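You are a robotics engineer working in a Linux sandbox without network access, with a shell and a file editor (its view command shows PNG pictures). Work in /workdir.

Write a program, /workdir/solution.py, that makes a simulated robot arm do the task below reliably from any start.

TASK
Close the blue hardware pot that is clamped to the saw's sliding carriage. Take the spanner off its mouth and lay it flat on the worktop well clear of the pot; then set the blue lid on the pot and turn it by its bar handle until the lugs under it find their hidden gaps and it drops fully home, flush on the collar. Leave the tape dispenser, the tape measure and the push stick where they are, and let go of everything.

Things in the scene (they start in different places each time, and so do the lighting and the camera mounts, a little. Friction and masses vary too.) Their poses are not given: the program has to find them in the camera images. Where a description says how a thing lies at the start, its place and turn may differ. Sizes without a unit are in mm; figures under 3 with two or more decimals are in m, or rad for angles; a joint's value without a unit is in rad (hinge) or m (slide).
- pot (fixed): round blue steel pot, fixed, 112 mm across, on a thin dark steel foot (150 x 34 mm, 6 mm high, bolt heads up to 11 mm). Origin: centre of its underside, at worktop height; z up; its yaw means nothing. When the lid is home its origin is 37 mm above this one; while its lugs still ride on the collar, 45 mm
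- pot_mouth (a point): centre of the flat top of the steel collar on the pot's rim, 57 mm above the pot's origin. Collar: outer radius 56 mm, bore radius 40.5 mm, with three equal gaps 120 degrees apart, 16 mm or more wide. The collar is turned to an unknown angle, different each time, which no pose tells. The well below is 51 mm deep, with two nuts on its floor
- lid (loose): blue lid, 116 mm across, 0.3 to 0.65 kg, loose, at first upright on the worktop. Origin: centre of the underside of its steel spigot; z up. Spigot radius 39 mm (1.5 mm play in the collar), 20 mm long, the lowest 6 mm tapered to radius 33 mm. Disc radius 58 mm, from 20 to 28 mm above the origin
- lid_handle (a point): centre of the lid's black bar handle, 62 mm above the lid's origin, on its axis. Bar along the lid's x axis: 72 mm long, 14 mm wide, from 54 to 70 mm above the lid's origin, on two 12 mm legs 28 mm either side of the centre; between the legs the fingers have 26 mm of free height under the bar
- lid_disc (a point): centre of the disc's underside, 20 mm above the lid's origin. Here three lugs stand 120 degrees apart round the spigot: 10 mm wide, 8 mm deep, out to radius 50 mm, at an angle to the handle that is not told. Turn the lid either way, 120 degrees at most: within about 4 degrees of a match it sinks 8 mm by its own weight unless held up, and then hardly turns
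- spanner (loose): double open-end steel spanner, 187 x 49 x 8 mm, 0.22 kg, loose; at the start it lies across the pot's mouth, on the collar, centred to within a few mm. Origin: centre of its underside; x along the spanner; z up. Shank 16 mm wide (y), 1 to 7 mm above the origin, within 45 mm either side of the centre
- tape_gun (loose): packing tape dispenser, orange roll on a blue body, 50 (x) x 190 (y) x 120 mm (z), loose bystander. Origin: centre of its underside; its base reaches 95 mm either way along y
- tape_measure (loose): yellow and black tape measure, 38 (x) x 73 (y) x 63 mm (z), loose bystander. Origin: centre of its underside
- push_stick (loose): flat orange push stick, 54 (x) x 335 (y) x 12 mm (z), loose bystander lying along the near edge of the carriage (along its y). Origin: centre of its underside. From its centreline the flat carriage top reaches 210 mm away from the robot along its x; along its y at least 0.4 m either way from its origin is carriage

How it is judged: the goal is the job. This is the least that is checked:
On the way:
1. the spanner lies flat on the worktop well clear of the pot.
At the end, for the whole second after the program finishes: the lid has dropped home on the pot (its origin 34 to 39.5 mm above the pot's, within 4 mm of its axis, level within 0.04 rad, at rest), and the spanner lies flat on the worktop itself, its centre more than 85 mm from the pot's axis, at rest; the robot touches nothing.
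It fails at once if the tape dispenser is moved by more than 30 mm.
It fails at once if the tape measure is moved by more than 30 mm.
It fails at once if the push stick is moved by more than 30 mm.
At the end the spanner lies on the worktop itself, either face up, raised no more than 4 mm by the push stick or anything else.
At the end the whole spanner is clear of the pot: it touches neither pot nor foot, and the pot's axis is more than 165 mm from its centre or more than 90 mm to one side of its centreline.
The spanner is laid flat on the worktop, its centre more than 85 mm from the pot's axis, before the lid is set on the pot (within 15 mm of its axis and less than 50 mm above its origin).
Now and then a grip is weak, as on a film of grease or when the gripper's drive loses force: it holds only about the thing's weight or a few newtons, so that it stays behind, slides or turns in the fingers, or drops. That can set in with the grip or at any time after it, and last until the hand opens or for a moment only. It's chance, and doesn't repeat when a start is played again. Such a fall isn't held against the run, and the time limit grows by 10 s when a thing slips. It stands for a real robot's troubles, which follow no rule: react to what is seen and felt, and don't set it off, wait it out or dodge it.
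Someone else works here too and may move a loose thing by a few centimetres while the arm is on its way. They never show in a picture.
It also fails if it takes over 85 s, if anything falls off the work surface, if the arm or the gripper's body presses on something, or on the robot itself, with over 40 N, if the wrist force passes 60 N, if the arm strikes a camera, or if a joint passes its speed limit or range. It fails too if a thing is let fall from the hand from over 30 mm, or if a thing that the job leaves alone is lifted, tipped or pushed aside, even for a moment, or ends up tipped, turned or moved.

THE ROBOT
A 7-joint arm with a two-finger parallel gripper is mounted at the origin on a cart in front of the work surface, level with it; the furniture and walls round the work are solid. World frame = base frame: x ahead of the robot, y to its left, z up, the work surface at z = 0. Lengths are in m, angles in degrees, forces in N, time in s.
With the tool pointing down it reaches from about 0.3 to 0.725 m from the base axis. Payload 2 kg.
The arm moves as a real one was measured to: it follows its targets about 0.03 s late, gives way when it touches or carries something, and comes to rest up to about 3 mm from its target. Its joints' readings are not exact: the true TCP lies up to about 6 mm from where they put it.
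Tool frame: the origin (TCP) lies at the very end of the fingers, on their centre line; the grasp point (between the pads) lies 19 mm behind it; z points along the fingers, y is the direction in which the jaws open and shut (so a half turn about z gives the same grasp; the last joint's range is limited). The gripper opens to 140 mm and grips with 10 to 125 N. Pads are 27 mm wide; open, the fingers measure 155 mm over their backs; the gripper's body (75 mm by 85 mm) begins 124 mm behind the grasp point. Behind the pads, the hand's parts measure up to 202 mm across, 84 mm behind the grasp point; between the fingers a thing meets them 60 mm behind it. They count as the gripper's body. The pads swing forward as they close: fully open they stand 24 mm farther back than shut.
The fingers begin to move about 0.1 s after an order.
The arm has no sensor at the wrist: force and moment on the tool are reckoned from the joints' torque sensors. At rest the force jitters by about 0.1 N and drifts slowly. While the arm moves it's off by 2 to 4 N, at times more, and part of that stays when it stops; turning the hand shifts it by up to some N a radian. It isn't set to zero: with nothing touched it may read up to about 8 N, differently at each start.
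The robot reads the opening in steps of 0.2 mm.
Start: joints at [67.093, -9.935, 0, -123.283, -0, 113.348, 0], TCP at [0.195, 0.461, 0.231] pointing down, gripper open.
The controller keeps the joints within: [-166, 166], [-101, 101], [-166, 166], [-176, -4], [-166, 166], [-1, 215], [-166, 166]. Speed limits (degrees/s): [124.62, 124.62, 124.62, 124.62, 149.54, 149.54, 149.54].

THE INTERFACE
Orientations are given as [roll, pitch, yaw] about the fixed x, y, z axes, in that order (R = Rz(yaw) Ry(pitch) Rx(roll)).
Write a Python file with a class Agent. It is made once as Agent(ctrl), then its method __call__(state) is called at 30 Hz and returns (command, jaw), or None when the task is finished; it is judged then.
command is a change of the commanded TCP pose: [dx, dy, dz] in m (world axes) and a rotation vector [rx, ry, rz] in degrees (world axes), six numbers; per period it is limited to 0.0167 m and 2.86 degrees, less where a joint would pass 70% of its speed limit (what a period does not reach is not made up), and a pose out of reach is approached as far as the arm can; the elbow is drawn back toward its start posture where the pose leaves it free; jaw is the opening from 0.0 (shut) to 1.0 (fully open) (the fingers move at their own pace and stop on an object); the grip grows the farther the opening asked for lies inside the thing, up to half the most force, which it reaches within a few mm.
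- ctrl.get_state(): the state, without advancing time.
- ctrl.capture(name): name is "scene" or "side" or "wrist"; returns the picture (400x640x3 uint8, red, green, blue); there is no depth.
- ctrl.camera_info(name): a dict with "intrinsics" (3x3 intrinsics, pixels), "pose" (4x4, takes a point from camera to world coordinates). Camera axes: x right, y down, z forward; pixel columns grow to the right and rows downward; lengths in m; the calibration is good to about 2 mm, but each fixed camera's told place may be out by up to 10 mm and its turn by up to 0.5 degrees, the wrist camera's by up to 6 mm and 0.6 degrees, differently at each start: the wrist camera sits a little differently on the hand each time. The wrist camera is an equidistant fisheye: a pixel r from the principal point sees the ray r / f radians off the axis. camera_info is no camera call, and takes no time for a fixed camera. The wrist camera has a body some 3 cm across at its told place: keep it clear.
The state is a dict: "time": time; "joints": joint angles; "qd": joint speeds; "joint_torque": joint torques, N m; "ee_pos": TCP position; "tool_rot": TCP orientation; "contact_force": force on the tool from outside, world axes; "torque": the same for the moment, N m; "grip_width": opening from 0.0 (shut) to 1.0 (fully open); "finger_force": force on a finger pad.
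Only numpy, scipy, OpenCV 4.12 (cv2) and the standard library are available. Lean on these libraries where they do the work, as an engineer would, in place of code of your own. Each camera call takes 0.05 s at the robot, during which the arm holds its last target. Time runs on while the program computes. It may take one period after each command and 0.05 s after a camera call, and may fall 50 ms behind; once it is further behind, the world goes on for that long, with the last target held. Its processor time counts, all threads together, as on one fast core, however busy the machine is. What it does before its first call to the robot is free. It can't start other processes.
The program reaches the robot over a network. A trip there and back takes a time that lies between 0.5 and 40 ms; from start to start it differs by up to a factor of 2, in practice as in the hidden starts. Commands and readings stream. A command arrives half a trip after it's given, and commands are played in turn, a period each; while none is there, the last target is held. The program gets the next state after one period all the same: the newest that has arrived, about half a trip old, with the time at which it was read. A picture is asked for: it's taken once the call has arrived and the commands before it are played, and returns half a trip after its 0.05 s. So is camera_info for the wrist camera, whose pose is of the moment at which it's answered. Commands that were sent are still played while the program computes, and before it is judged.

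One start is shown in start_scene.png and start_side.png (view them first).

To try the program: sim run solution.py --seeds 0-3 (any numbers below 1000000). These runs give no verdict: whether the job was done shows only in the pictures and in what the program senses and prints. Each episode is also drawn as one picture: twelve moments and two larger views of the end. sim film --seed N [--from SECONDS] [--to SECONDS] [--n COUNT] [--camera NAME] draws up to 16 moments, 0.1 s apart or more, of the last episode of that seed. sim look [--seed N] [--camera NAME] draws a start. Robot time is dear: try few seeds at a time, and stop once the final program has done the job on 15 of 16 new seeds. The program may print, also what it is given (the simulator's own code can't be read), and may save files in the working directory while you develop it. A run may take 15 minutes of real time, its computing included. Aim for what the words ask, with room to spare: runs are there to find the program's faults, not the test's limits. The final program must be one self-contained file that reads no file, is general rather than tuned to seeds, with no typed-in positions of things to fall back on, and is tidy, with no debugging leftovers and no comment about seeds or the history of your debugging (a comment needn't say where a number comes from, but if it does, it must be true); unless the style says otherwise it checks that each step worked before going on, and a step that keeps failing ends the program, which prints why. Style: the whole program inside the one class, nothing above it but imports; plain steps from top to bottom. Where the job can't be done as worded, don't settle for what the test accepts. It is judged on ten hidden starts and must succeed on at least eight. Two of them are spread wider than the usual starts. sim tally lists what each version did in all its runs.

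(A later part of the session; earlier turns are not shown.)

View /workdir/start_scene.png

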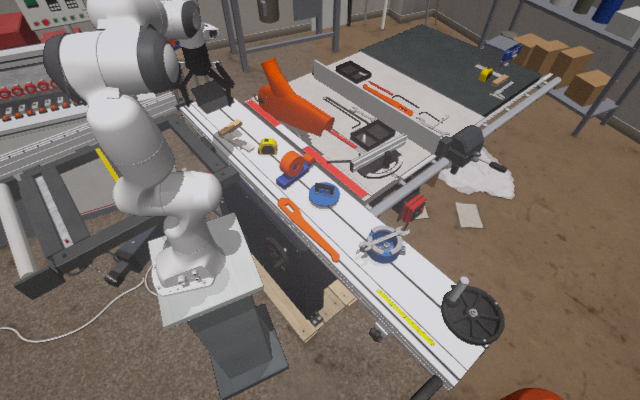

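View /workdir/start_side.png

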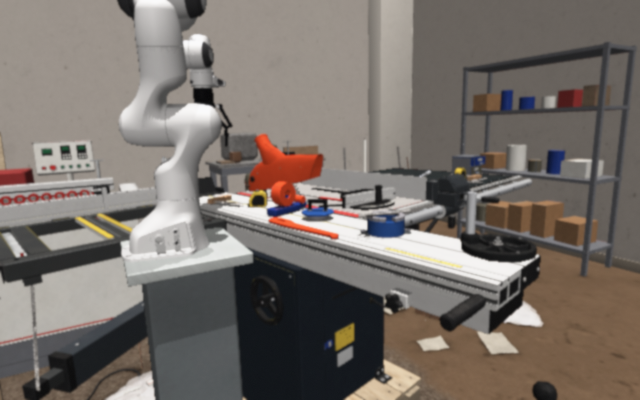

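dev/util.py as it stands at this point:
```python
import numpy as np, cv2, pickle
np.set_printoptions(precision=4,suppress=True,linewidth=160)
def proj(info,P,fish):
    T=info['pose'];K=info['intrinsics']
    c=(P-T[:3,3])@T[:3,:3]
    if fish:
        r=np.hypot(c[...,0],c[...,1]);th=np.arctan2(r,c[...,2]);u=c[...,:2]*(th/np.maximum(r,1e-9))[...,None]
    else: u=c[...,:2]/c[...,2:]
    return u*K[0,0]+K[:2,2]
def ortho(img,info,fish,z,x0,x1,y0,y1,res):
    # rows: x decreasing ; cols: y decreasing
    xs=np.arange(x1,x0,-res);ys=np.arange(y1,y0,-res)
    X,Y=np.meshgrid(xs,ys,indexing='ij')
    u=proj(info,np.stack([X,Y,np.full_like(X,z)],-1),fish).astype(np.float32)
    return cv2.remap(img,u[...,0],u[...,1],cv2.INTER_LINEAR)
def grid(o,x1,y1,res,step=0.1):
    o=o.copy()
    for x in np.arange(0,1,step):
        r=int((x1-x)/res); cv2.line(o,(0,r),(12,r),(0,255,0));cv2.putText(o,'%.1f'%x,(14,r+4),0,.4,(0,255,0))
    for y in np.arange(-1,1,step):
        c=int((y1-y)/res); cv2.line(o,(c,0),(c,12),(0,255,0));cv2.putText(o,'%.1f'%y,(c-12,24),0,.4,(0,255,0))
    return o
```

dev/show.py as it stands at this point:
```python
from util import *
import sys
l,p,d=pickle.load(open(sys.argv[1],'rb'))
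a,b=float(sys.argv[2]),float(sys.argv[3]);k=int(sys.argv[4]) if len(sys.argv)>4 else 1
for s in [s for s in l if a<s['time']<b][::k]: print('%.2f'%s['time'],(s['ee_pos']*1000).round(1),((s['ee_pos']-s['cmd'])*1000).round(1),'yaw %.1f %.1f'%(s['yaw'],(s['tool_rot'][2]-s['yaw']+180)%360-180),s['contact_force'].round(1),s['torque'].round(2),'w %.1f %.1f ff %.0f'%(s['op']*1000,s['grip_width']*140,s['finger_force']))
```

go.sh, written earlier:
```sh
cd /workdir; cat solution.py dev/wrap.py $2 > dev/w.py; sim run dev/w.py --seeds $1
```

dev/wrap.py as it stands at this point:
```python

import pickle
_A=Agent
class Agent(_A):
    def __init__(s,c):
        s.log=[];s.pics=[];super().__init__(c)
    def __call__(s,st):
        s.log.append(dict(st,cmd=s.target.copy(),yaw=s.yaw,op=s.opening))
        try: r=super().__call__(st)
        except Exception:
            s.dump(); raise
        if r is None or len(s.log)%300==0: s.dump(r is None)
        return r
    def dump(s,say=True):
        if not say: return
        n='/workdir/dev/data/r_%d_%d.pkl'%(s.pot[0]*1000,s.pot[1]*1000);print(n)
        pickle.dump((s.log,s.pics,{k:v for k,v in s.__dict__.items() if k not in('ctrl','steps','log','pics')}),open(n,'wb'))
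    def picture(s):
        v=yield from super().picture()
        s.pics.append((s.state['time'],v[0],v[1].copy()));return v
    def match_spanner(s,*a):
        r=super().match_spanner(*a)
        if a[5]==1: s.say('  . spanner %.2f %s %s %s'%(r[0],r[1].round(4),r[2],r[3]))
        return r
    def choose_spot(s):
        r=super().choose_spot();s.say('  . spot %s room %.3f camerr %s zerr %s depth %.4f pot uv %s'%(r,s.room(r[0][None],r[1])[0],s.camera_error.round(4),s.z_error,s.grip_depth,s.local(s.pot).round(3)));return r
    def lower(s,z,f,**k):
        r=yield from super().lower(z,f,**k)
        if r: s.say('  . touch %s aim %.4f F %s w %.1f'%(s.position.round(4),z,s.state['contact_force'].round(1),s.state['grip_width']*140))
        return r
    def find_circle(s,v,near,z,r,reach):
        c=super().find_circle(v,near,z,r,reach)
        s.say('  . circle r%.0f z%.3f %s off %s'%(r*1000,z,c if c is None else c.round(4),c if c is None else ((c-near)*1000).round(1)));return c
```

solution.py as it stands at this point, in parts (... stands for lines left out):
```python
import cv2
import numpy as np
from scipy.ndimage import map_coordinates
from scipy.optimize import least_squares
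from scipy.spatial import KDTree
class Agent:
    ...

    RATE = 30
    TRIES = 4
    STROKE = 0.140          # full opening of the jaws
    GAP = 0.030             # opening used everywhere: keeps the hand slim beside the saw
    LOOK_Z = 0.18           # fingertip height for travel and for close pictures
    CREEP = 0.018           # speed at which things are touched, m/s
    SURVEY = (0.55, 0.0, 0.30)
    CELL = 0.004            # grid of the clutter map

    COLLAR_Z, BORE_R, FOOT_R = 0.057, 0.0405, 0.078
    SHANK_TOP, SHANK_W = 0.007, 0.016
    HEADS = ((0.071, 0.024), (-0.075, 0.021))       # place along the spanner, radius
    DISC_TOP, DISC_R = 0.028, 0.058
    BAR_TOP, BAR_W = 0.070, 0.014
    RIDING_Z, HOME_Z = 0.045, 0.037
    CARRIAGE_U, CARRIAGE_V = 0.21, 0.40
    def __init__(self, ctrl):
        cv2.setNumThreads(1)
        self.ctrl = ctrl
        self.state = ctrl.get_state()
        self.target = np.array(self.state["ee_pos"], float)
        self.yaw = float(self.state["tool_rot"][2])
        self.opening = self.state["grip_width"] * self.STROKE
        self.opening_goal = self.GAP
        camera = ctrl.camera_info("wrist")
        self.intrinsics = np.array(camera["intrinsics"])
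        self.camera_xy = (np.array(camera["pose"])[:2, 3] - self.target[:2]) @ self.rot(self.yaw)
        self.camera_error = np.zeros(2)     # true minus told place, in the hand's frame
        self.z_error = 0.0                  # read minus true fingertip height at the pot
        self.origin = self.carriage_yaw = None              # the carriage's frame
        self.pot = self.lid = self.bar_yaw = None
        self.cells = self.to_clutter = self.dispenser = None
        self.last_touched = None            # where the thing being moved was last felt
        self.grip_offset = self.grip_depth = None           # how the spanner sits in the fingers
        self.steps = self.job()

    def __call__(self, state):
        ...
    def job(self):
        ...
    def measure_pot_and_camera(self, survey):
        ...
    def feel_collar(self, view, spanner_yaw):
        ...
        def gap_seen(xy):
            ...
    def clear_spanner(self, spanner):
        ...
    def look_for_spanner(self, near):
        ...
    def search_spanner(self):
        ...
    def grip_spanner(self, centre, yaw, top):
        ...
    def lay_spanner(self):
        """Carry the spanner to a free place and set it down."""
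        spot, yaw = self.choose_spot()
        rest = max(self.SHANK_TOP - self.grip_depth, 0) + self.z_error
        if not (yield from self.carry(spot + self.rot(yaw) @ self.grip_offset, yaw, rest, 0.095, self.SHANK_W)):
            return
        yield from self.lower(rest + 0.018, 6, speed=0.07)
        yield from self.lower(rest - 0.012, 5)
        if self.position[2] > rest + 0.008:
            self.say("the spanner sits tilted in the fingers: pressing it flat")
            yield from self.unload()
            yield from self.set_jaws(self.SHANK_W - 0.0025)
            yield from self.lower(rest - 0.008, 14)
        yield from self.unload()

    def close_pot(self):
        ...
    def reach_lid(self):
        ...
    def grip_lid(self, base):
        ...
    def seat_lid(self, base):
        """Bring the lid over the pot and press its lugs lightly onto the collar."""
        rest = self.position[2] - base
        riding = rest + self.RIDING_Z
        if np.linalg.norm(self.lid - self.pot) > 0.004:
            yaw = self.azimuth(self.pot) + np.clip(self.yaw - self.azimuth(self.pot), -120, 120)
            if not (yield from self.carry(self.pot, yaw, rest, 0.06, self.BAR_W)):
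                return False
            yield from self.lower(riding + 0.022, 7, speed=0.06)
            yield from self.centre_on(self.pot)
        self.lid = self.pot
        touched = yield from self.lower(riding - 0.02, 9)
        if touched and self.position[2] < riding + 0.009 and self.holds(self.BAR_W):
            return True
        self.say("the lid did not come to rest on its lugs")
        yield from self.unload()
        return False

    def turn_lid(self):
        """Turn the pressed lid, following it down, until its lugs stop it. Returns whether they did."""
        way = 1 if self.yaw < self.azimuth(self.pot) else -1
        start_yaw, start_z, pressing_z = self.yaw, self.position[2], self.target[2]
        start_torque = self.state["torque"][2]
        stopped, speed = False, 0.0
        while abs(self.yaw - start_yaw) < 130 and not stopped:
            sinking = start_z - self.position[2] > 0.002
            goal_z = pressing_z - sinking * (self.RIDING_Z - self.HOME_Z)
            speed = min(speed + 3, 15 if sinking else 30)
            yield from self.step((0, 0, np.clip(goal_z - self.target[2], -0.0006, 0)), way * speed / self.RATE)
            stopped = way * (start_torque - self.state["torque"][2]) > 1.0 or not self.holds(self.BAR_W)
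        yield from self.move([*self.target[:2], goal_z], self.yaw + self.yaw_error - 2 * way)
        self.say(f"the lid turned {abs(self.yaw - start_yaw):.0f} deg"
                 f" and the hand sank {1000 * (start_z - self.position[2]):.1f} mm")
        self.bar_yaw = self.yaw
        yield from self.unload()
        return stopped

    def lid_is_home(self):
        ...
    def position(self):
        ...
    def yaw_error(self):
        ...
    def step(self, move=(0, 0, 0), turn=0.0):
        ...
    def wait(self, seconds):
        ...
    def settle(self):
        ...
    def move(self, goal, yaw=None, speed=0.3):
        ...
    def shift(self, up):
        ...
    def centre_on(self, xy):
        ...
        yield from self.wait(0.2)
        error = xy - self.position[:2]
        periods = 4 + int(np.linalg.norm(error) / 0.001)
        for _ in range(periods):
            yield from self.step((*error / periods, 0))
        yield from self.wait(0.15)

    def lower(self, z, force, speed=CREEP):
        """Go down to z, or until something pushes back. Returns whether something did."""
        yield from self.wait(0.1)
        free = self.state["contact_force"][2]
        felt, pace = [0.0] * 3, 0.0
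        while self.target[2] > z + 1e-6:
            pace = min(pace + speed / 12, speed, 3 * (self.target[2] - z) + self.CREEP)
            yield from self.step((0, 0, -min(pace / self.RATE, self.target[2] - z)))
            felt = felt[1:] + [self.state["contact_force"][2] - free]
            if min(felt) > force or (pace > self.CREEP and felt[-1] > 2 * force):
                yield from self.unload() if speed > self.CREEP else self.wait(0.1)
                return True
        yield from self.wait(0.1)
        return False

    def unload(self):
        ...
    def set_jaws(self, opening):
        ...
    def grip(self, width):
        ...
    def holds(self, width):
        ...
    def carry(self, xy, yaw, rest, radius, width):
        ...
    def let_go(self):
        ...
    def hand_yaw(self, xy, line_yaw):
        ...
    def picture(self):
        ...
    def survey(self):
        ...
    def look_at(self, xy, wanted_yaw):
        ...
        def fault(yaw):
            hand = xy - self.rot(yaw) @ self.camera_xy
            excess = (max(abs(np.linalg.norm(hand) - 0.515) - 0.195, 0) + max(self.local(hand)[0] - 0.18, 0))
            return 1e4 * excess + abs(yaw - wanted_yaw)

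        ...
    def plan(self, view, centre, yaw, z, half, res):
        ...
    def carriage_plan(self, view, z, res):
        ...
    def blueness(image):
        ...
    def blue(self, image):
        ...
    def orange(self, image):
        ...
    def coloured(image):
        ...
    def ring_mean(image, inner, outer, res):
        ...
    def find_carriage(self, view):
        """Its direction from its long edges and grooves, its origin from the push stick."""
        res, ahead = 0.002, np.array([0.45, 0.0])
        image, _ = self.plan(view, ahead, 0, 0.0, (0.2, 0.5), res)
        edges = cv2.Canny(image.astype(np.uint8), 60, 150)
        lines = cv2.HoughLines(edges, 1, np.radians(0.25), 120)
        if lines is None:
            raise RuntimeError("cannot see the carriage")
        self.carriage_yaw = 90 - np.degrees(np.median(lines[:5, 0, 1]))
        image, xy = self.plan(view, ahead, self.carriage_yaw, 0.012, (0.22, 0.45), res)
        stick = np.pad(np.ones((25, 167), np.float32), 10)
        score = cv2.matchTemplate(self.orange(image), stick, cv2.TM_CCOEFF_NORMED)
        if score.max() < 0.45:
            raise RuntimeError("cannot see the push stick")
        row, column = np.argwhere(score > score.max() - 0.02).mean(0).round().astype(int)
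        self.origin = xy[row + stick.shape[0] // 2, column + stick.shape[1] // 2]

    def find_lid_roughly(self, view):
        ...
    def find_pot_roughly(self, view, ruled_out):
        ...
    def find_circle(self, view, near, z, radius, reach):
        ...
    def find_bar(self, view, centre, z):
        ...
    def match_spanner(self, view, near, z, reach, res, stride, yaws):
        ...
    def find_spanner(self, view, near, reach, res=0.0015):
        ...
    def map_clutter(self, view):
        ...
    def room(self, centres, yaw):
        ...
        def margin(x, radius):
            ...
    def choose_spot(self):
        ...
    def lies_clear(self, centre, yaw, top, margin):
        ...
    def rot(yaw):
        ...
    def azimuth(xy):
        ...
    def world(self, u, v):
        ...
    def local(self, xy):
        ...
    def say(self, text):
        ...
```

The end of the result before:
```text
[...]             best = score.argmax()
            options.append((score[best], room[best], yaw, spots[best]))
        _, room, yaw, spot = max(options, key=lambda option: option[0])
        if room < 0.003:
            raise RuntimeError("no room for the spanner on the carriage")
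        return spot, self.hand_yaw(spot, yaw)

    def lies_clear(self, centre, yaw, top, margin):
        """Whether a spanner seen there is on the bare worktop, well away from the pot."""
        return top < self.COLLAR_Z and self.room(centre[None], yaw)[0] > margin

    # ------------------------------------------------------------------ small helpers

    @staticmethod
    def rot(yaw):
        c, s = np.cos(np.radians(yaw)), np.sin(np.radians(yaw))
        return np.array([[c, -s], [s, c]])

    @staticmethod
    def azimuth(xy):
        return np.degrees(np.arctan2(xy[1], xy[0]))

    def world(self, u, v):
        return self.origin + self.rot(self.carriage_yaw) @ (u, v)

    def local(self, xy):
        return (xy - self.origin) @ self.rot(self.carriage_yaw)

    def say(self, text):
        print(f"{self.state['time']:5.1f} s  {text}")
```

```bash
cd /workdir/dev; cat > t5.py <<'E'
from util import *
import glob
for f in sorted(glob.glob('data/r_*')):
    l,p,d=pickle.load(open(f,'rb'))
    cz=np.array([s['cmd'][2] for s in l]);cxy=np.array([s['cmd'][:2] for s in l]);yaw=np.array([s['yaw'] for s in l]);z=np.array([s['ee_pos'][2] for s in l]);F=np.array([s['contact_force'][2] for s in l])
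    dn=(np.diff(cz)<-1e-9)&(abs(np.diff(cxy,axis=0)).sum(1)<1e-9)&(abs(np.diff(yaw))<1e-9)
    e=np.flatnonzero(np.diff(np.r_[0,dn,0]));out=[]
    for a,b in zip(e[::2],e[1::2]):
        if b-a<14: continue
        rise=np.array([F[i-2:i+1].min() for i in range(a+2,b+1)])-F[a]
        vz=z[a+2:b+1]-z[a:b-1]
        mv=vz<-.0009
        k=min(b+3,len(z)-1)
        out.append('%.1f/%.1f'%(rise[mv].max() if mv.any() else 0,(z[k]-cz[k])*1000))
    print(f,*out)
E
python3 t5.py
```

```text
data/r_397_236.pkl -0.6/5.0 2.2/0.7 2.9/-0.3 0.5/3.6 0.6/0.6 0.9/-1.2 1.3/5.2 2.4/5.2
data/r_404_286.pkl 1.3/4.5 -0.1/5.0 1.4/0.4 2.0/-0.8 0.2/3.3 1.2/0.0 1.7/-1.6 1.5/4.8 1.2/4.2
data/r_436_235.pkl 0.9/5.2 2.5/0.5 0.4/0.2 1.4/-0.3
data/r_449_242.pkl 1.0/5.3 2.2/0.6 2.1/-0.4 0.5/3.0 1.8/0.3 2.1/-1.8 1.1/5.3 2.4/4.1
data/r_463_103.pkl -0.1/4.7 3.4/0.6 1.1/-0.8 0.0/3.3 3.5/8.9
data/r_470_16.pkl 1.8/4.5 1.3/0.6 1.6/-1.1 1.8/4.1 1.0/0.3 1.3/-2.4 1.6/4.1 1.7/4.0
data/r_478_45.pkl 1.3/5.5 2.2/0.4 0.3/-1.1 0.6/2.9 0.3/0.3 1.4/-2.5 3.0/3.7 -0.1/4.2
data/r_514_-118.pkl 0.6/4.3 0.6/4.3 1.1/0.3 1.9/-1.0 1.1/3.0 2.4/0.2 0.5/-1.8 0.9/4.5 0.9/5.2
data/r_547_-236.pkl 2.1/4.0 0.4/4.8 2.1/0.2 1.5/-0.7 1.5/2.0 -0.2/0.3 1.0/-2.9 0.6/4.3 1.9/5.4
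data/r_551_-183.pkl 1.7/4.5 1.2/0.3 1.9/0.3 0.3/4.9 1.9/4.2 1.8/0.3 0.2/5.1 0.6/6.2 2.2/-1.0 0.6/4.3 2.9/0.2 1.5/0.2 0.7/-2.2 0.5/4.6 0.1/5.3
data/r_558_-205.pkl 1.0/4.7 2.7/0.2 2.0/-1.2 0.4/4.1 1.7/0.3 1.5/-2.6 1.8/4.1 0.9/5.2
data/r_560_-303.pkl 2.3/4.2 1.6/0.1 1.9/-0.9 0.6/3.1 0.7/-0.0 1.7/-3.3 1.8/2.5 1.6/3.2
data/r_562_-187.pkl 0.6/3.9 1.3/4.5 1.5/0.2 0.6/-1.1 1.0/4.3 1.1/0.3 2.1/-2.1 0.5/5.4 2.2/4.3
data/r_575_-298.pkl 1.0/5.7 2.3/0.2 1.0/-0.8 0.7/4.2 -0.6/0.5 1.2/-2.9 0.1/5.2 1.6/4.1
```

```bash
cd /workdir; python3 - <<'E'
import re
s=open('solution.py').read()
s,n=re.subn(r"(self\.lower\([^,\n]*), [567](\)|, speed)",r"\1\2",s);print(n)
s=s.replace("def lower(self, z, force, speed=CREEP)","def lower(self, z, force=TOUCH, speed=CREEP)")
s=s.replace("riding - 0.02, 9)","riding - 0.02, force=9)").replace("rest - 0.008, 14)","rest - 0.008, force=14)")
s=s.replace("    SURVEY = (0.55, 0.0, 0.30)\n","    TOUCH = 6.5             # rise in force that counts as a touch, N\n    SURVEY = (0.55, 0.0, 0.30)      # hand position for the overview picture\n")
s=s.replace("excess = (max(abs(np.linalg.norm(hand) - 0.515) - 0.195, 0) + max(self.local(hand)[0] - 0.18, 0))","reach = np.linalg.norm(hand)\n            excess = max(0.32 - reach, reach - 0.71, 0) + max(self.local(hand)[0] - 0.18, 0)")
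s=s.replace("""        self.camera_error = np.zeros(2)     # true""","""        self.camera_error = np.zeros(2)     # true""")
s=s.replace("self.origin = self.carriage_yaw = None              # the","self.origin = self.carriage_yaw = None      # the").replace("self.grip_depth = None           # how","self.grip_depth = None   # how")
s=s.replace("""        stick = np.pad(np.ones((25, 167), np.float32), 10)""","""        stick = np.pad(np.ones((25, 167), np.float32), 10)      # its size in cells, in a bare border""")
open('solution.py','w').write(s)
E
grep -n "lower(" solution.py; sim run solution.py --seeds 100-107
```

```text
9
112:            touched = yield from self.lower(self.COLLAR_Z - 0.014)
162:            yield from self.lower(top + 0.01, speed=0.07)
164:        if not (yield from self.lower(top - 0.018)):
170:        if (yield from self.lower(felt - 0.009)):
181:        yield from self.lower(rest + 0.018, speed=0.07)
182:        yield from self.lower(rest - 0.012)
187:            yield from self.lower(rest - 0.008, force=14)
232:        if (yield from self.lower(base + self.BAR_TOP + self.z_error - 0.029, speed=0.05)):
245:            yield from self.lower(riding + 0.022, speed=0.06)
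248:        touched = yield from self.lower(riding - 0.02, force=9)
280:        touched = yield from self.lower(home - 0.008)
334:    def lower(self, z, force=TOUCH, speed=CREEP):
seed 100: ran (49.9 s, 0.09 s of it while the program computed)
  peaks (forces smoothed over 0.04 s; joint_speed as a share of its limit): {'wrist_N': 11.28, 'joint_speed': 0.5}
  printed:
     26.3 s  the spanner lies clear
     42.8 s  the lid turned 2 deg and the hand sank 0.1 mm
     46.6 s  the bar stands +0.4 mm from its home height
     48.6 s  done: the lid is home and the spanner lies clear
seed 101: stopped at 85.00 s: out of time (85.0 s, 0.14 s of it while the program computed)
  peaks (forces smoothed over 0.04 s; joint_speed as a share of its limit): {'wrist_N': 16.26, 'joint_speed': 0.53}
  printed:
     25.6 s  the spanner lies clear
     39.5 s  the lid turned 20 deg and the hand sank 0.0 mm
     42.9 s  the bar stands +7.8 mm from its home height
     44.8 s  the lid is not home yet
     52.2 s  the lid turned 20 deg and the hand sank 0.1 mm
     55.7 s  the bar stands +7.6 mm from its home height
     57.6 s  the lid is not home yet
     64.8 s  the lid turned 16 deg and the hand sank 0.0 mm
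     68.2 s  the bar stands +7.8 mm from its home height
     70.1 s  the lid is not home yet
     77.6 s  the lid turned 24 deg and the hand sank 0.0 mm
     80.9 s  the bar stands +7.8 mm from its home height
     82.9 s  the lid is not home yet
seed 102: ran (48.11 s, 0.1 s of it while the program computed)
  peaks (forces smoothed over 0.04 s; joint_speed as a share of its limit): {'wrist_N': 14.67, 'joint_speed': 0.53}; upsets: ['lid was moved 26 mm at 17.1 s']
  printed:
     25.4 s  the spanner lies clear
     41.0 s  the lid turned 35 deg and the hand sank 8.0 mm
     44.8 s  the bar stands +0.4 mm from its home height
     46.8 s  done: the lid is home and the spanner lies clear
seed 103: ran (51.58 s, 0.14 s of it while the program computed)
  peaks (forces smoothed over 0.04 s; joint_speed as a share of its limit): {'wrist_N': 11.32, 'joint_speed': 0.5}; upsets: ['lid was moved 18 mm at 27.4 s']
  printed:
     26.7 s  the spanner lies clear
     44.5 s  the lid turned 32 deg and the hand sank 8.0 mm
     48.3 s  the bar stands +0.4 mm from its home height
     50.2 s  done: the lid is home and the spanner lies clear
seed 104: ran (63.18 s, 0.18 s of it while the program computed)
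  peaks (forces smoothed over 0.04 s; joint_speed as a share of its limit): {'wrist_N': 13.96, 'joint_speed': 0.52}
  printed:
     18.1 s  the load has slipped out
     20.6 s  the spanner is not seen lying clear
     38.2 s  the spanner lies clear
     56.1 s  the lid turned 68 deg and the hand sank 8.0 mm
     59.9 s  the bar stands +0.2 mm from its home height
     61.9 s  done: the lid is home and the spanner lies clear
seed 105: ran (48.33 s, 0.23 s of it while the program computed)
  peaks (forces smoothed over 0.04 s; joint_speed as a share of its limit): {'wrist_N': 12.68, 'joint_speed': 0.52}; upsets: ['lid was moved 29 mm at 18.4 s']
  printed:
     26.2 s  the spanner lies clear
     41.1 s  the lid turned 27 deg and the hand sank 8.0 mm
     45.0 s  the bar stands +0.3 mm from its home height
     47.0 s  done: the lid is home and the spanner lies clear
seed 106: ran (50.58 s, 0.13 s of it while the program computed)
  peaks (forces smoothed over 0.04 s; joint_speed as a share of its limit): {'wrist_N': 13.12, 'joint_speed': 0.5}
  printed:
     25.0 s  the spanner lies clear
     43.5 s  the lid turned 58 deg and the hand sank 8.0 mm
     47.3 s  the bar stands -0.2 mm from its home height
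     49.3 s  done: the lid is home and the spanner lies clear
seed 107: ran (47.65 s, 0.17 s of it while the program computed)
  peaks (forces smoothed over 0.04 s; joint_speed as a share of its limit): {'wrist_N': 12.7, 'joint_speed': 0.52}
  printed:
     25.0 s  the spanner lies clear
     40.5 s  the lid turned 45 deg and the hand sank 8.0 mm
     44.4 s  the bar stands +0.3 mm from its home height
     46.3 s  done: the lid is home and the spanner lies clear
seed 100 drawn, picture: /workdir/pics/film_41_100.png
seed 101 drawn, picture: /workdir/pics/film_41_101.png
seed 102 drawn, picture: /workdir/pics/film_41_102.png
seed 103 drawn, picture: /workdir/pics/film_41_103.png
seed 104 drawn, picture: /workdir/pics/film_41_104.png
seed 105 drawn, picture: /workdir/pics/film_41_105.png
seed 106 drawn, picture: /workdir/pics/film_41_106.png
seed 107 drawn, picture: /workdir/pics/film_41_107.png
8 run
```

```bash
cd /workdir; sim film --seed 104 --from 15.5 --to 18.2 --n 12 --camera wrist; cat > dev/x2.py <<'E'

_B=Agent
class Agent(_B):
    def say(s,t):
        super().say(t)
        if 'slipped' in t or 'lid turned' in t: raise RuntimeError('test over')
E
sh dev/go.sh 101,104 dev/x2.py || true
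```

```text
picture: /workdir/pics/part_4_104.png
seed 101: stopped at 8.52 s: the program stopped with an error, or used up its computing time (8.52 s, 0.1 s of it while the program computed)
  peaks (forces smoothed over 0.04 s; joint_speed as a share of its limit): {'wrist_N': 2.15, 'joint_speed': 0.5}
  printed:
    Traceback (most recent call last):
      File "/workdir/dev/w.py", line 669, in __call__
        try: r=super().__call__(st)
               ~~~~~~~~~~~~~~~~^^^^
      File "/workdir/dev/w.py", line 57, in __call__
        return next(self.steps, None)
      File "/workdir/dev/w.py", line 71, in job
        yield from self.feel_collar(view, spanner[1] if spanner else self.yaw)
      File "/workdir/dev/w.py", line 112, in feel_collar
        touched = yield from self.lower(self.COLLAR_Z - 0.014)
                             ~~~~~~~~~~^^^^^^^^^^^^^^^^^^^^^^^
    TypeError: Agent.lower() missing 1 required positional argument: 'f'
      4.5 s    . circle r40 z0.057 [ 0.5397 -0.2982] off [  4.3 -23. ]
      7.3 s    . circle r40 z0.057 [ 0.5355 -0.2942] off [-4.2  4. ]
      7.3 s    . spanner -0.00 [ 0.5184 -0.3293] -3 0.007
      7.3 s    . spanner 0.65 [ 0.5405 -0.2979] 419 0.064
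    /workdir/dev/data/r_537_-296.pkl
seed 104: stopped at 9.23 s: the program stopped with an error, or used up its computing time (9.23 s, 0.05 s of it while the program computed)
  peaks (forces smoothed over 0.04 s; joint_speed as a share of its limit): {'wrist_N': 2.15, 'joint_speed': 0.52}
  printed:
    Traceback (most recent call last):
      File "/workdir/dev/w.py", line 669, in __call__
        try: r=super().__call__(st)
               ~~~~~~~~~~~~~~~~^^^^
      File "/workdir/dev/w.py", line 57, in __call__
        return next(self.steps, None)
      File "/workdir/dev/w.py", line 71, in job
        yield from self.feel_collar(view, spanner[1] if spanner else self.yaw)
      File "/workdir/dev/w.py", line 112, in feel_collar
        touched = yield from self.lower(self.COLLAR_Z - 0.014)
                             ~~~~~~~~~~^^^^^^^^^^^^^^^^^^^^^^^
    TypeError: Agent.lower() missing 1 required positional argument: 'f'
      4.3 s    . circle r40 z0.057 [0.4462 0.2473] off [-1.6 15. ]
      7.2 s    . circle r40 z0.057 [0.4445 0.2517] off [-1.7  4.3]
      7.2 s    . spanner 0.00 [0.4261 0.2168] -3 0.007
      7.2 s    . spanner 0.59 [0.4458 0.2495] 163 0.064
    /workdir/dev/data/r_444_249.pkl
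seed 101 drawn, picture: /workdir/pics/film_43_101.png
seed 104 drawn, picture: /workdir/pics/film_43_104.png
2 run
```

```bash
cd /workdir; sed -i 's/def lower(s,z,f,\*\*k)/def lower(s,z,**k)/; s/super().lower(z,f,\*\*k)/super().lower(z,**k)/' dev/wrap.py; sh dev/go.sh 101,104 dev/x2.py
```

View /workdir/pics/part_4_104.png

```text
seed 101: ran (40.93 s, 0.1 s of it while the program computed)
  peaks (forces smoothed over 0.04 s; joint_speed as a share of its limit): {'wrist_N': 12.18, 'joint_speed': 0.53}
  printed:
      4.5 s    . circle r40 z0.057 [ 0.5397 -0.2982] off [  4.3 -23. ]
      7.3 s    . circle r40 z0.057 [ 0.5355 -0.2942] off [-4.2  4. ]
      7.3 s    . spanner -0.00 [ 0.5184 -0.3293] -3 0.007
      7.3 s    . spanner 0.65 [ 0.5405 -0.2979] 419 0.064
      9.9 s    . touch [ 0.5788 -0.3208  0.0603] aim 0.0430 F [ 0.3 -1.9 10.8] w -0.0
     13.3 s    . touch [ 0.5409 -0.2981  0.0631] aim 0.0493 F [-0.2 -0.9 10.3] w 0.0
     16.4 s    . spot (array([ 0.53172863, -0.14770386]), np.float64(-21.00000000000003)) room 0.034 camerr [-0.0026 -0.0015] zerr 0.0032632277885705635 depth 0.0088 pot uv [ 0.09  -0.309]
     22.6 s    . touch [ 0.5329 -0.1472  0.0066] aim -0.0087 F [ 4.5 -3.5  7.1] w 12.2
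     25.7 s    . spanner 0.57 [ 0.5364 -0.1511] 340 0.007
     25.7 s  the spanner lies clear
     27.5 s    . circle r58 z0.028 [0.5048 0.0137] off [-4.1 -2.4]
     29.3 s    . circle r58 z0.028 [0.5052 0.0142] off [0.5 0.6]
     38.1 s    . touch [ 0.5375 -0.2971  0.0906] aim 0.0698 F [ 4.7 -8.4  5.1] w 11.5
     39.6 s  the lid turned 19 deg and the hand sank 0.0 mm
    Stopped: test over
    /workdir/dev/data/r_537_-296.pkl
seed 104: ran (47.61 s, 0.05 s of it while the program computed)
  peaks (forces smoothed over 0.04 s; joint_speed as a share of its limit): {'wrist_N': 10.99, 'joint_speed': 0.52}
  printed:
      4.3 s    . circle r40 z0.057 [0.4462 0.2473] off [-1.6 15. ]
      7.2 s    . circle r40 z0.057 [0.4445 0.2517] off [-1.7  4.3]
      7.2 s    . spanner 0.00 [0.4261 0.2168] -3 0.007
      7.2 s    . spanner 0.59 [0.4458 0.2495] 163 0.064
     10.7 s    . touch [0.4305 0.2038 0.059 ] aim 0.0430 F [-3.3 -3.6 13.2] w 0.0
     13.7 s    . touch [0.4451 0.2491 0.0664] aim 0.0480 F [-4.2 -3.6 12. ] w 0.0
     16.9 s    . spot (array([ 0.53785981, -0.32016973]), np.float64(-6.999999999999993)) room 0.051 camerr [-0.0024 -0.0003] zerr 0.001975060264543367 depth 0.0087 pot uv [0.15  0.242]
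     25.4 s    . touch [ 0.5373 -0.3191  0.0035] aim -0.0100 F [-4.4 -0.1 12.4] w 12.4
     28.5 s    . spanner 0.52 [ 0.5341 -0.3196] 174 0.007
     28.5 s  the spanner lies clear
     30.4 s    . circle r58 z0.028 [ 0.5433 -0.1801] off [-2.4 -0.8]
     32.3 s    . circle r58 z0.028 [ 0.5435 -0.1802] off [ 0.2 -0.1]
     42.9 s    . touch [0.4456 0.2495 0.0879] aim 0.0684 F [-3.5 -2.6  9.3] w 11.6
     46.3 s  the lid turned 67 deg and the hand sank 8.0 mm
    Stopped: test over
    /workdir/dev/data/r_444_249.pkl
seed 101 drawn, picture: /workdir/pics/film_45_101.png
seed 104 drawn, picture: /workdir/pics/film_45_104.png
2 run
```

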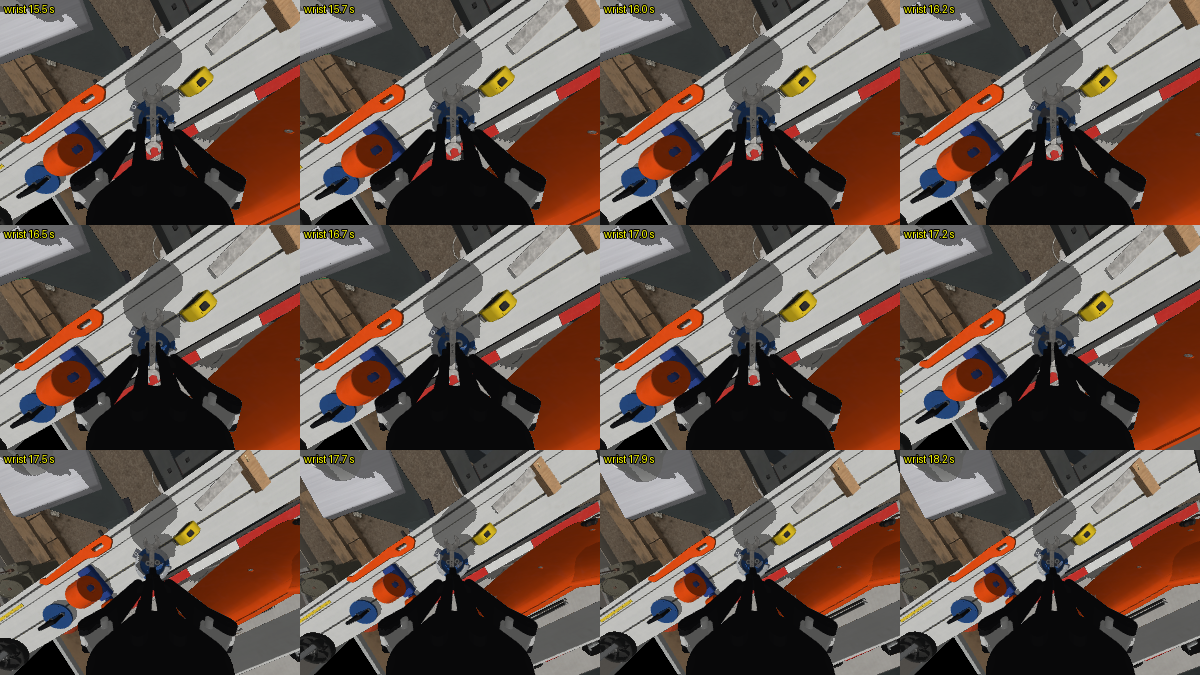

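```bash
cd /workdir/dev; python3 show.py data/r_537_-296.pkl 36.8 39.7 1 | awk 'NR<30 && NR%3==0 || NR>=30'; cat > t6.py <<'E'
from util import *
import glob
for f in sorted(glob.glob('data/r_*')):
    l,p,d=pickle.load(open(f,'rb'))
    seg=[(a,b) for a,b in zip(l,l[1:]) if abs(b['yaw']-a['yaw'])>.05 and b['op']==0 and b['ee_pos'][2]<.1 and .007<b['grip_width']*.14<.016 and np.allclose(a['cmd'][:2],b['cmd'][:2]) and np.linalg.norm(b['ee_pos'][:2]-d['pot'])<.01]
    if not seg: continue
    way=np.sign(seg[0][1]['yaw']-seg[0][0]['yaw']);s0=seg[0][0]
    seg=[b for a,b in seg if np.sign(b['yaw']-a['yaw'])==way]
    ride=[b for b in seg if s0['ee_pos'][2]-b['ee_pos'][2]<.001]
    T=lambda b:way*(s0['torque'][2]-b['torque'][2]);J=lambda b:way*(s0['joint_torque'][6]-b['joint_torque'][6]);L=lambda b:way*((b['yaw']-b['tool_rot'][2]+180)%360-180)
    print(f,'ride T %.2f..%.2f J7 %.2f..%.2f lag %.2f'%(min(map(T,ride)),max(map(T,ride)),min(map(J,ride)),max(map(J,ride)),max(map(L,ride))),' end T %.2f J7 %.2f lag %.2f'%(T(seg[-1]),J(seg[-1]),L(seg[-1])))
E
python3 t6.py
```

```text
36.88 [ 536.8 -296.6  105.5] [-1.3  2.2 -1.8] yaw -86.4 -0.0 [ 5.7 -8.5 -5.6] [0.85 0.48 1.91] w 0.0 11.5 ff 61
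36.98 [ 537.  -296.7  103.5] [-1.2  2.2 -2. ] yaw -86.4 -0.0 [ 6.3 -6.8 -5.7] [0.72 0.52 1.88] w 0.0 11.5 ff 61
37.08 [ 536.9 -296.7  101.5] [-1.3  2.2 -2.1] yaw -86.4 -0.0 [ 5.5 -7.5 -5.6] [0.73 0.51 1.79] w 0.0 11.5 ff 61
37.17 [ 536.8 -296.7   99.9] [-1.3  2.1 -2. ] yaw -86.4 -0.0 [ 6.4 -8.2 -4.7] [0.61 0.62 2.02] w 0.0 11.5 ff 61
37.27 [ 536.9 -296.7   98.2] [-1.3  2.2 -1.9] yaw -86.4 -0.0 [ 6.9 -8.1 -5.4] [0.76 0.64 2.13] w 0.0 11.5 ff 61
37.38 [ 536.9 -296.6   96.3] [-1.3  2.2 -2. ] yaw -86.4 -0.0 [ 6.4 -7.9 -5.8] [0.82 0.55 2.01] w 0.0 11.5 ff 61
37.48 [ 536.9 -296.6   94.4] [-1.3  2.2 -2. ] yaw -86.4 -0.0 [ 6.  -7.1 -6.3] [0.88 0.49 1.88] w 0.0 11.5 ff 61
37.58 [ 536.8 -296.7   92.7] [-1.3  2.1 -2. ] yaw -86.4 -0.0 [ 5.6 -8.5 -5.1] [0.72 0.54 1.88] w 0.0 11.5 ff 61
37.67 [ 536.9 -296.6   91. ] [-1.3  2.2 -1.9] yaw -86.4 -0.0 [ 4.  -8.6 -3.2] [1.22 0.74 1.89] w 0.0 11.5 ff 61
37.77 [ 537.5 -297.    90.8] [-0.7  1.8 -0.3] yaw -86.4 -0.0 [ 4.8 -8.3  0.7] [1.05 0.77 1.95] w 0.0 11.5 ff 62
37.81 [ 537.5 -297.    90.7] [-0.7  1.8  0.3] yaw -86.4 -0.0 [ 5.2 -8.8 -0.7] [1.07 0.64 1.97] w 0.0 11.5 ff 61
37.84 [ 537.5 -297.    90.7] [-0.7  1.8  0.8] yaw -86.4 -0.0 [ 5.  -9.   0.4] [0.93 0.74 2.  ] w 0.0 11.5 ff 62
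37.88 [ 537.5 -297.    90.7] [-0.7  1.8  1.4] yaw -86.4 -0.0 [ 5.1 -8.9  1.5] [0.98 0.84 2.04] w 0.0 11.5 ff 62
37.91 [ 537.5 -297.    90.6] [-0.7  1.9  2. ] yaw -86.4 -0.0 [ 5.  -8.6  2.7] [1.05 0.95 2.06] w 0.0 11.5 ff 62
37.94 [ 537.4 -297.    90.6] [-0.8  1.8  2.5] yaw -86.4 -0.0 [ 4.7 -8.5  3.8] [1.1  1.03 2.07] w 0.0 11.5 ff 62
37.98 [ 537.4 -297.    90.6] [-0.8  1.8  3.1] yaw -86.4 -0.0 [ 4.5 -8.4  4.8] [1.15 1.1  2.08] w 0.0 11.5 ff 62
38.01 [ 537.5 -297.    90.6] [-0.7  1.9  3.1] yaw -86.4 -0.0 [ 4.1 -8.4  5.6] [1.18 1.15 2.05] w 0.0 11.5 ff 62
38.04 [ 537.5 -297.    90.6] [-0.7  1.8  3.1] yaw -86.4 -0.0 [ 4.4 -8.5  5. ] [1.12 1.07 2.06] w 0.0 11.5 ff 62
38.08 [ 537.5 -297.1   90.6] [-0.6  1.8  3.1] yaw -86.4 -0.0 [ 4.7 -8.4  5.1] [1.14 1.07 2.09] w 0.0 11.5 ff 62
38.11 [ 537.6 -297.1   90.6] [-0.6  1.8  3.1] yaw -86.3 -0.1 [ 4.9 -7.9  5.2] [1.08 1.09 2.07] w 0.0 11.5 ff 62
38.14 [ 537.6 -297.1   90.6] [-0.6  1.7  3.1] yaw -86.1 -0.3 [ 4.8 -8.2  5.1] [1.12 1.03 2.02] w 0.0 11.5 ff 62
38.17 [ 537.6 -297.1   90.5] [-0.6  1.7  3.1] yaw -85.8 -0.5 [ 4.7 -8.4  4.6] [1.09 0.92 1.93] w 0.0 11.5 ff 62
38.21 [ 537.8 -297.2   90.6] [-0.4  1.6  3.1] yaw -85.4 -0.6 [ 5.3 -8.9  4.4] [1.05 0.88 2.01] w 0.0 11.5 ff 62
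38.24 [ 537.9 -297.3   90.6] [-0.2  1.5  3.1] yaw -84.9 -0.7 [ 5.1 -8.8  4.4] [0.97 0.83 1.91] w 0.0 11.5 ff 62
38.27 [ 538.1 -297.4   90.6] [-0.1  1.5  3.1] yaw -84.3 -0.8 [ 5.1 -8.4  3.1] [1.21 0.66 1.79] w 0.0 11.5 ff 62
38.31 [ 538.2 -297.4   90.6] [0.  1.4 3.1] yaw -83.6 -0.9 [ 4.8 -9.   2.3] [1.4  0.51 1.72] w 0.0 11.5 ff 62
38.34 [ 538.3 -297.5   90.5] [0.1 1.4 3.1] yaw -82.8 -1.0 [ 4.  -7.4  3.5] [0.98 0.5  1.38] w 0.0 11.5 ff 62
38.38 [ 538.4 -297.5   90.6] [0.2 1.3 3.1] yaw -81.9 -1.1 [ 4.3 -7.5  3.2] [0.99 0.45 1.35] w 0.0 11.5 ff 62
38.41 [ 538.4 -297.5   90.5] [0.2 1.3 3.1] yaw -80.9 -1.2 [ 5.  -7.6  4. ] [0.85 0.55 1.51] w 0.0 11.5 ff 62
38.44 [ 538.4 -297.6   90.6] [0.3 1.2 3.1] yaw -79.9 -1.2 [ 5.3 -7.9  4. ] [0.89 0.59 1.61] w 0.0 11.5 ff 62
38.48 [ 538.4 -297.6   90.6] [0.2 1.2 3.1] yaw -78.9 -1.2 [ 5.4 -7.8  4.3] [0.86 0.61 1.59] w 0.0 11.5 ff 62
38.51 [ 538.4 -297.7   90.5] [0.2 1.2 3.1] yaw -77.9 -1.2 [ 5.2 -7.5  4.2] [0.92 0.57 1.5 ] w 0.0 11.5 ff 62
38.54 [ 538.4 -297.7   90.5] [0.2 1.1 3.1] yaw -76.9 -1.2 [ 5.1 -7.1  4.6] [0.79 0.59 1.42] w 0.0 11.5 ff 62
38.58 [ 538.4 -297.7   90.5] [0.2 1.1 3.1] yaw -75.9 -1.2 [ 5.3 -7.3  5.7] [0.58 0.69 1.48] w 0.0 11.5 ff 62
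38.61 [ 538.4 -297.8   90.5] [0.2 1.1 3.1] yaw -74.9 -1.2 [ 5.6 -7.6  5. ] [0.84 0.69 1.52] w 0.0 11.5 ff 62
38.64 [ 538.4 -297.8   90.5] [0.2 1.  3.1] yaw -73.9 -1.2 [ 5.  -7.1  4.8] [0.84 0.65 1.34] w 0.0 11.5 ff 62
38.67 [ 538.4 -297.8   90.5] [0.2 1.  3.1] yaw -72.9 -1.2 [ 6.1 -8.2  5.3] [0.84 0.76 1.6 ] w 0.0 11.5 ff 62
38.71 [ 538.4 -297.8   90.5] [0.2 1.  3. ] yaw -71.9 -1.2 [ 6.1 -7.9  5. ] [0.83 0.75 1.56] w 0.0 11.5 ff 62
38.74 [ 538.4 -297.9   90.5] [0.2 1.  3. ] yaw -70.9 -1.2 [ 4.9 -7.9  5.6] [0.69 0.66 1.28] w 0.0 11.5 ff 62
38.77 [ 538.4 -297.9   90.5] [0.2 1.  3. ] yaw -69.9 -1.2 [ 5.1 -7.9  4.9] [0.84 0.65 1.26] w 0.0 11.5 ff 62
38.81 [ 538.4 -297.9   90.5] [0.2 1.  3.1] yaw -68.9 -1.2 [ 4.7 -7.6  5.5] [0.69 0.64 1.15] w 0.0 11.5 ff 62
38.84 [ 538.4 -297.9   90.5] [0.3 1.  3.1] yaw -67.9 -1.2 [ 4.9 -7.6  5.4] [0.67 0.63 1.11] w 0.0 11.5 ff 62
38.88 [ 538.4 -297.9   90.5] [0.2 1.  3. ] yaw -66.9 -1.2 [ 5.6 -8.1  5.1] [0.79 0.67 1.24] w 0.0 11.5 ff 62
38.91 [ 538.5 -297.8   90.5] [0.3 1.  3.1] yaw -65.9 -1.2 [ 5.1 -7.5  4.3] [0.83 0.6  1.11] w 0.0 11.5 ff 62
38.94 [ 538.5 -297.8   90.5] [0.3 1.  3.1] yaw -64.9 -1.2 [ 5.2 -6.8  3.2] [1.02 0.62 1.1 ] w 0.0 11.5 ff 62
38.98 [ 538.5 -297.9   90.5] [0.3 1.  3.1] yaw -63.9 -1.2 [ 5.  -8.6  3.4] [1.12 0.61 0.98] w 0.0 11.5 ff 62
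39.01 [ 538.4 -297.9   90.5] [0.2 1.  3.1] yaw -63.9 -0.3 [ 5.6 -8.1  3. ] [1.12 0.66 1.19] w 0.0 11.5 ff 62
39.04 [ 538.4 -297.9   90.5] [0.2 0.9 3. ] yaw -64.0 0.1 [ 6.  -6.9  2.7] [1.53 0.49 1.15] w 0.0 11.5 ff 62
39.08 [ 538.4 -297.9   90.5] [0.3 1.  3.1] yaw -64.2 0.2 [ 5.6 -7.4  2.6] [1.53 0.47 1.12] w 0.0 11.5 ff 62
39.11 [ 538.4 -297.9   90.5] [0.3 1.  3.1] yaw -64.3 0.3 [ 5.4 -7.6  2.7] [1.3  0.57 1.2 ] w 0.0 11.5 ff 62
39.14 [ 538.5 -297.9   90.5] [0.3 1.  3.1] yaw -64.6 0.3 [ 5.4 -8.   3.3] [1.2  0.6  1.25] w 0.0 11.5 ff 62
39.17 [ 538.5 -297.9   90.5] [0.3 1.  3.1] yaw -64.8 0.3 [ 5.8 -8.5  3.7] [1.04 0.64 1.34] w 0.0 11.5 ff 62
39.21 [ 538.4 -297.9   90.5] [0.3 1.  3.1] yaw -65.0 0.3 [ 5.6 -8.2  3.9] [1.   0.63 1.31] w 0.0 11.5 ff 62
39.24 [ 538.4 -297.9   90.5] [0.2 1.  3. ] yaw -65.2 0.3 [ 6.3 -8.2  3.8] [1.02 0.69 1.45] w 0.0 11.5 ff 62
39.27 [ 538.4 -297.8   90.5] [0.3 1.  3. ] yaw -65.4 0.3 [ 5.9 -7.7  3.7] [1.01 0.65 1.37] w 0.0 11.5 ff 62
39.31 [ 538.4 -297.9   90.6] [0.3 0.9 3.1] yaw -65.6 0.3 [ 6.6 -8.   3.8] [1.01 0.71 1.57] w 0.0 11.5 ff 62
39.34 [ 538.4 -297.9   90.5] [0.2 1.  3.1] yaw -65.8 0.3 [ 6.7 -8.1  3.5] [1.05 0.69 1.55] w 0.0 11.5 ff 62
39.38 [ 538.4 -297.9   90.5] [0.2 0.9 3. ] yaw -66.1 0.3 [ 6.3 -7.8  3.2] [1.18 0.67 1.52] w 0.0 11.5 ff 62
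39.41 [ 538.4 -297.9   90.5] [0.3 0.9 3.1] yaw -66.3 0.3 [ 6.9 -7.8  3.7] [1.07 0.71 1.65] w 0.0 11.5 ff 62
39.44 [ 538.4 -297.9   90.5] [0.2 0.9 3. ] yaw -66.5 0.3 [ 7.  -8.   3.3] [1.21 0.71 1.63] w 0.0 11.5 ff 62
39.48 [ 538.4 -297.9   90.5] [0.2 0.9 3.1] yaw -66.7 0.3 [ 6.5 -7.3  3.5] [1.1  0.63 1.51] w 0.0 11.5 ff 62
39.51 [ 538.4 -298.    90.5] [0.2 0.9 3.1] yaw -66.9 0.3 [ 6.4 -7.1  3.8] [1.03 0.62 1.5 ] w 0.0 11.5 ff 62
39.54 [ 538.3 -298.    90.5] [0.2 0.8 3.1] yaw -67.0 0.2 [ 6.  -6.8  4.1] [0.98 0.58 1.42] w 0.0 11.5 ff 62
39.58 [ 538.4 -298.    90.5] [0.2 0.8 3.1] yaw -67.1 0.2 [ 6.2 -6.5  4.1] [0.92 0.59 1.48] w 0.0 11.5 ff 62
39.61 [ 538.3 -298.    90.5] [0.2 0.8 3.1] yaw -67.1 0.1 [ 6.5 -6.7  4.4] [0.91 0.61 1.51] w 0.0 11.5 ff 62
data/r_397_236.pkl ride T 0.00..0.21 J7 0.04..0.45 lag 1.36  end T 1.12 J7 1.31 lag 1.28
data/r_404_286.pkl ride T -0.01..0.19 J7 0.02..0.40 lag 1.54  end T 1.02 J7 1.23 lag 1.39
data/r_444_249.pkl ride T -0.02..0.30 J7 0.06..0.49 lag 1.55  end T 1.07 J7 1.32 lag 1.29
data/r_449_242.pkl ride T -0.04..0.13 J7 -0.01..0.39 lag 1.54  end T 1.04 J7 1.26 lag 1.51
data/r_470_16.pkl ride T 0.01..0.21 J7 -0.06..0.17 lag 1.65  end T 1.12 J7 1.04 lag 1.44
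data/r_478_45.pkl ride T -1.22..0.19 J7 -1.30..0.18 lag 1.12  end T 1.07 J7 0.99 lag 2.06
data/r_514_-118.pkl ride T 0.03..0.41 J7 -0.00..0.37 lag 1.26  end T 1.00 J7 1.01 lag 1.35
data/r_537_-296.pkl ride T 0.02..1.11 J7 0.09..1.25 lag 1.24  end T 1.11 J7 1.25 lag 1.21
data/r_547_-236.pkl ride T -0.67..0.17 J7 -0.49..0.51 lag 1.49  end T 1.13 J7 1.39 lag 1.96
data/r_551_-183.pkl ride T -0.06..0.32 J7 -0.17..0.25 lag 1.68  end T 1.12 J7 1.02 lag 1.53
data/r_558_-205.pkl ride T -0.25..0.17 J7 -0.14..0.38 lag 1.50  end T 1.01 J7 1.14 lag 1.54
data/r_560_-303.pkl ride T -0.07..0.67 J7 -0.04..0.53 lag 1.14  end T 1.06 J7 0.93 lag 0.81
data/r_562_-187.pkl ride T 0.01..0.63 J7 0.04..0.77 lag 1.54  end T 1.25 J7 1.49 lag 1.14
data/r_575_-298.pkl ride T 0.01..0.16 J7 -0.12..0.15 lag 1.18  end T 1.04 J7 0.99 lag 1.16
```

```bash
cd /workdir/dev; python3 - <<'E'
s=open('t6.py').read()
s=s[:s.index("    print(f,'ride")]+'''    Y=np.array([way*b['yaw'] for b in [s0]+seg]);t=np.array([T(b) for b in [s0]+seg]);n=len(ride)+1
    r=np.array([t[i]-t[:i+1][Y[:i+1]>Y[i]-8].min() for i in range(len(t))])
    print(f,'riding max rise %.2f'%r[:n].max(),'sinking',r[n:].round(1))
'''
open('t7.py','w').write(s)
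E
python3 t7.py
cd ..; python3 - <<'E'
s=open('solution.py').read()
def rep(a,b):
    global s
    assert s.count(a)==1,a
    s=s.replace(a,b)
rep('''        """Turn the pressed lid, following it down, until its lugs stop it. Returns whether they did."""
''','''        """Turn the pressed lid, following it down, until its lugs stop it. Returns whether they did.

        The torque reading drifts as the wrist turns, so only a steep rise counts as a stop.
        """
''')
rep('''        start_torque = self.state["torque"][2]
        stopped, speed = False, 0.0
''','''        stopped, speed, drag = False, 0.0, []
''')
rep('''            stopped = way * (start_torque - self.state["torque"][2]) > 1.0 or not self.holds(self.BAR_W)
''','''            drag.append((self.yaw, -way * self.state["torque"][2]))
            rise = drag[-1][1] - min(torque for yaw, torque in drag if abs(yaw - self.yaw) < 8)
            stopped = rise > (1.1 if sinking else 1.7) or not self.holds(self.BAR_W)
''')
open('solution.py','w').write(s)
E
sim run solution.py --seeds 100-101
```

```text
data/r_397_236.pkl riding max rise 0.21 sinking [0.  0.  0.1 0.  0.1 0.1 0.  0.1 0.1 0.1 0.2 0.2 0.3 0.5 0.7 0.8 1.  1.1]
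data/r_404_286.pkl riding max rise 0.13 sinking [0.  0.1 0.  0.  0.1 0.1 0.1 0.1 0.2 0.1 0.1 0.1 0.2 0.4 0.5 0.7 0.9 1.1]
data/r_444_249.pkl riding max rise 0.26 sinking [0.  0.  0.  0.  0.  0.1 0.1 0.1 0.2 0.1 0.1 0.3 0.4 0.4 0.4 0.5 0.8 1.1]
data/r_449_242.pkl riding max rise 0.13 sinking [0.  0.  0.  0.  0.2 0.1 0.1 0.1 0.2 0.2 0.1 0.1 0.2 0.4 0.4 0.6 0.8 0.9 1.1 1.2]
data/r_470_16.pkl riding max rise 0.21 sinking [0.1 0.  0.  0.  0.  0.1 0.  0.  0.  0.  0.1 0.  0.2 0.4 0.5 0.7 0.8 1.  1.1]
data/r_478_45.pkl riding max rise 0.37 sinking [0.2 0.  0.  0.  0.1 0.2 0.4 0.4 0.2 0.3 0.3 0.3 0.6 0.6 0.5 0.7 0.8 1.  1.2 1.2 1.2 1.5 1.6 1.9 1.9 2.1 2.2 2.  2.  2.1]
data/r_514_-118.pkl riding max rise 0.34 sinking [0.  0.  0.  0.  0.1 0.  0.  0.1 0.2 0.2 0.2 0.3 0.4 0.5 0.4 0.7 0.9 1.  1.  1.1]
data/r_537_-296.pkl riding max rise 0.73 sinking []
data/r_547_-236.pkl riding max rise 0.33 sinking [0.2 0.  0.  0.  0.1 0.1 0.2 0.2 0.  0.2 0.1 0.2 0.3 0.3 0.3 0.6 0.7 1.  1.  1.1 1.2 1.4 1.6 1.9 1.9]
data/r_551_-183.pkl riding max rise 0.30 sinking [0.  0.  0.  0.1 0.  0.1 0.1 0.1 0.  0.2 0.2 0.1 0.2 0.2 0.3 0.4 0.6 0.7 0.9 1.1 1.1 1.3]
data/r_558_-205.pkl riding max rise 0.17 sinking [0.1 0.1 0.  0.1 0.  0.  0.  0.  0.  0.  0.  0.1 0.1 0.1 0.2 0.3 0.3 0.4 0.4 0.6 0.8 0.9 1.1 1.2 1.3]
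data/r_560_-303.pkl riding max rise 0.51 sinking [0.1 0.  0.  0.2 0.4 0.4 0.3 0.4 0.3 0.4 0.3 0.2 0.3 0.4 0.5 0.6 0.8 0.9]
data/r_562_-187.pkl riding max rise 0.38 sinking [0.3 0.1 0.3 0.3 0.2 0.2 0.  0.  0.1 0.1 0.3 0.5 0.6 0.5 0.7 1. ]
data/r_575_-298.pkl riding max rise 0.16 sinking [0.  0.  0.  0.  0.1 0.  0.1 0.1 0.1 0.1 0.1 0.1 0.1 0.1 0.2 0.2 0.3 0.4 0.4 0.4 0.4 0.5 0.7 0.9 1.  1.1 1.1]
seed 100: ran (49.88 s, 0.14 s of it while the program computed)
  peaks (forces smoothed over 0.04 s; joint_speed as a share of its limit): {'wrist_N': 11.48, 'joint_speed': 0.5}
  printed:
     26.1 s  the spanner lies clear
     42.8 s  the lid turned 3 deg and the hand sank 0.0 mm
     46.6 s  the bar stands +0.4 mm from its home height
     48.6 s  done: the lid is home and the spanner lies clear
seed 101: ran (49.98 s, 0.09 s of it while the program computed)
  peaks (forces smoothed over 0.04 s; joint_speed as a share of its limit): {'wrist_N': 11.9, 'joint_speed': 0.53}
  printed:
     25.7 s  the spanner lies clear
     42.7 s  the lid turned 107 deg and the hand sank 8.0 mm
     46.7 s  the bar stands -0.4 mm from its home height
     48.7 s  done: the lid is home and the spanner lies clear
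seed 100 drawn, picture: /workdir/pics/film_47_100.png
seed 101 drawn, picture: /workdir/pics/film_47_101.png
2 run
```

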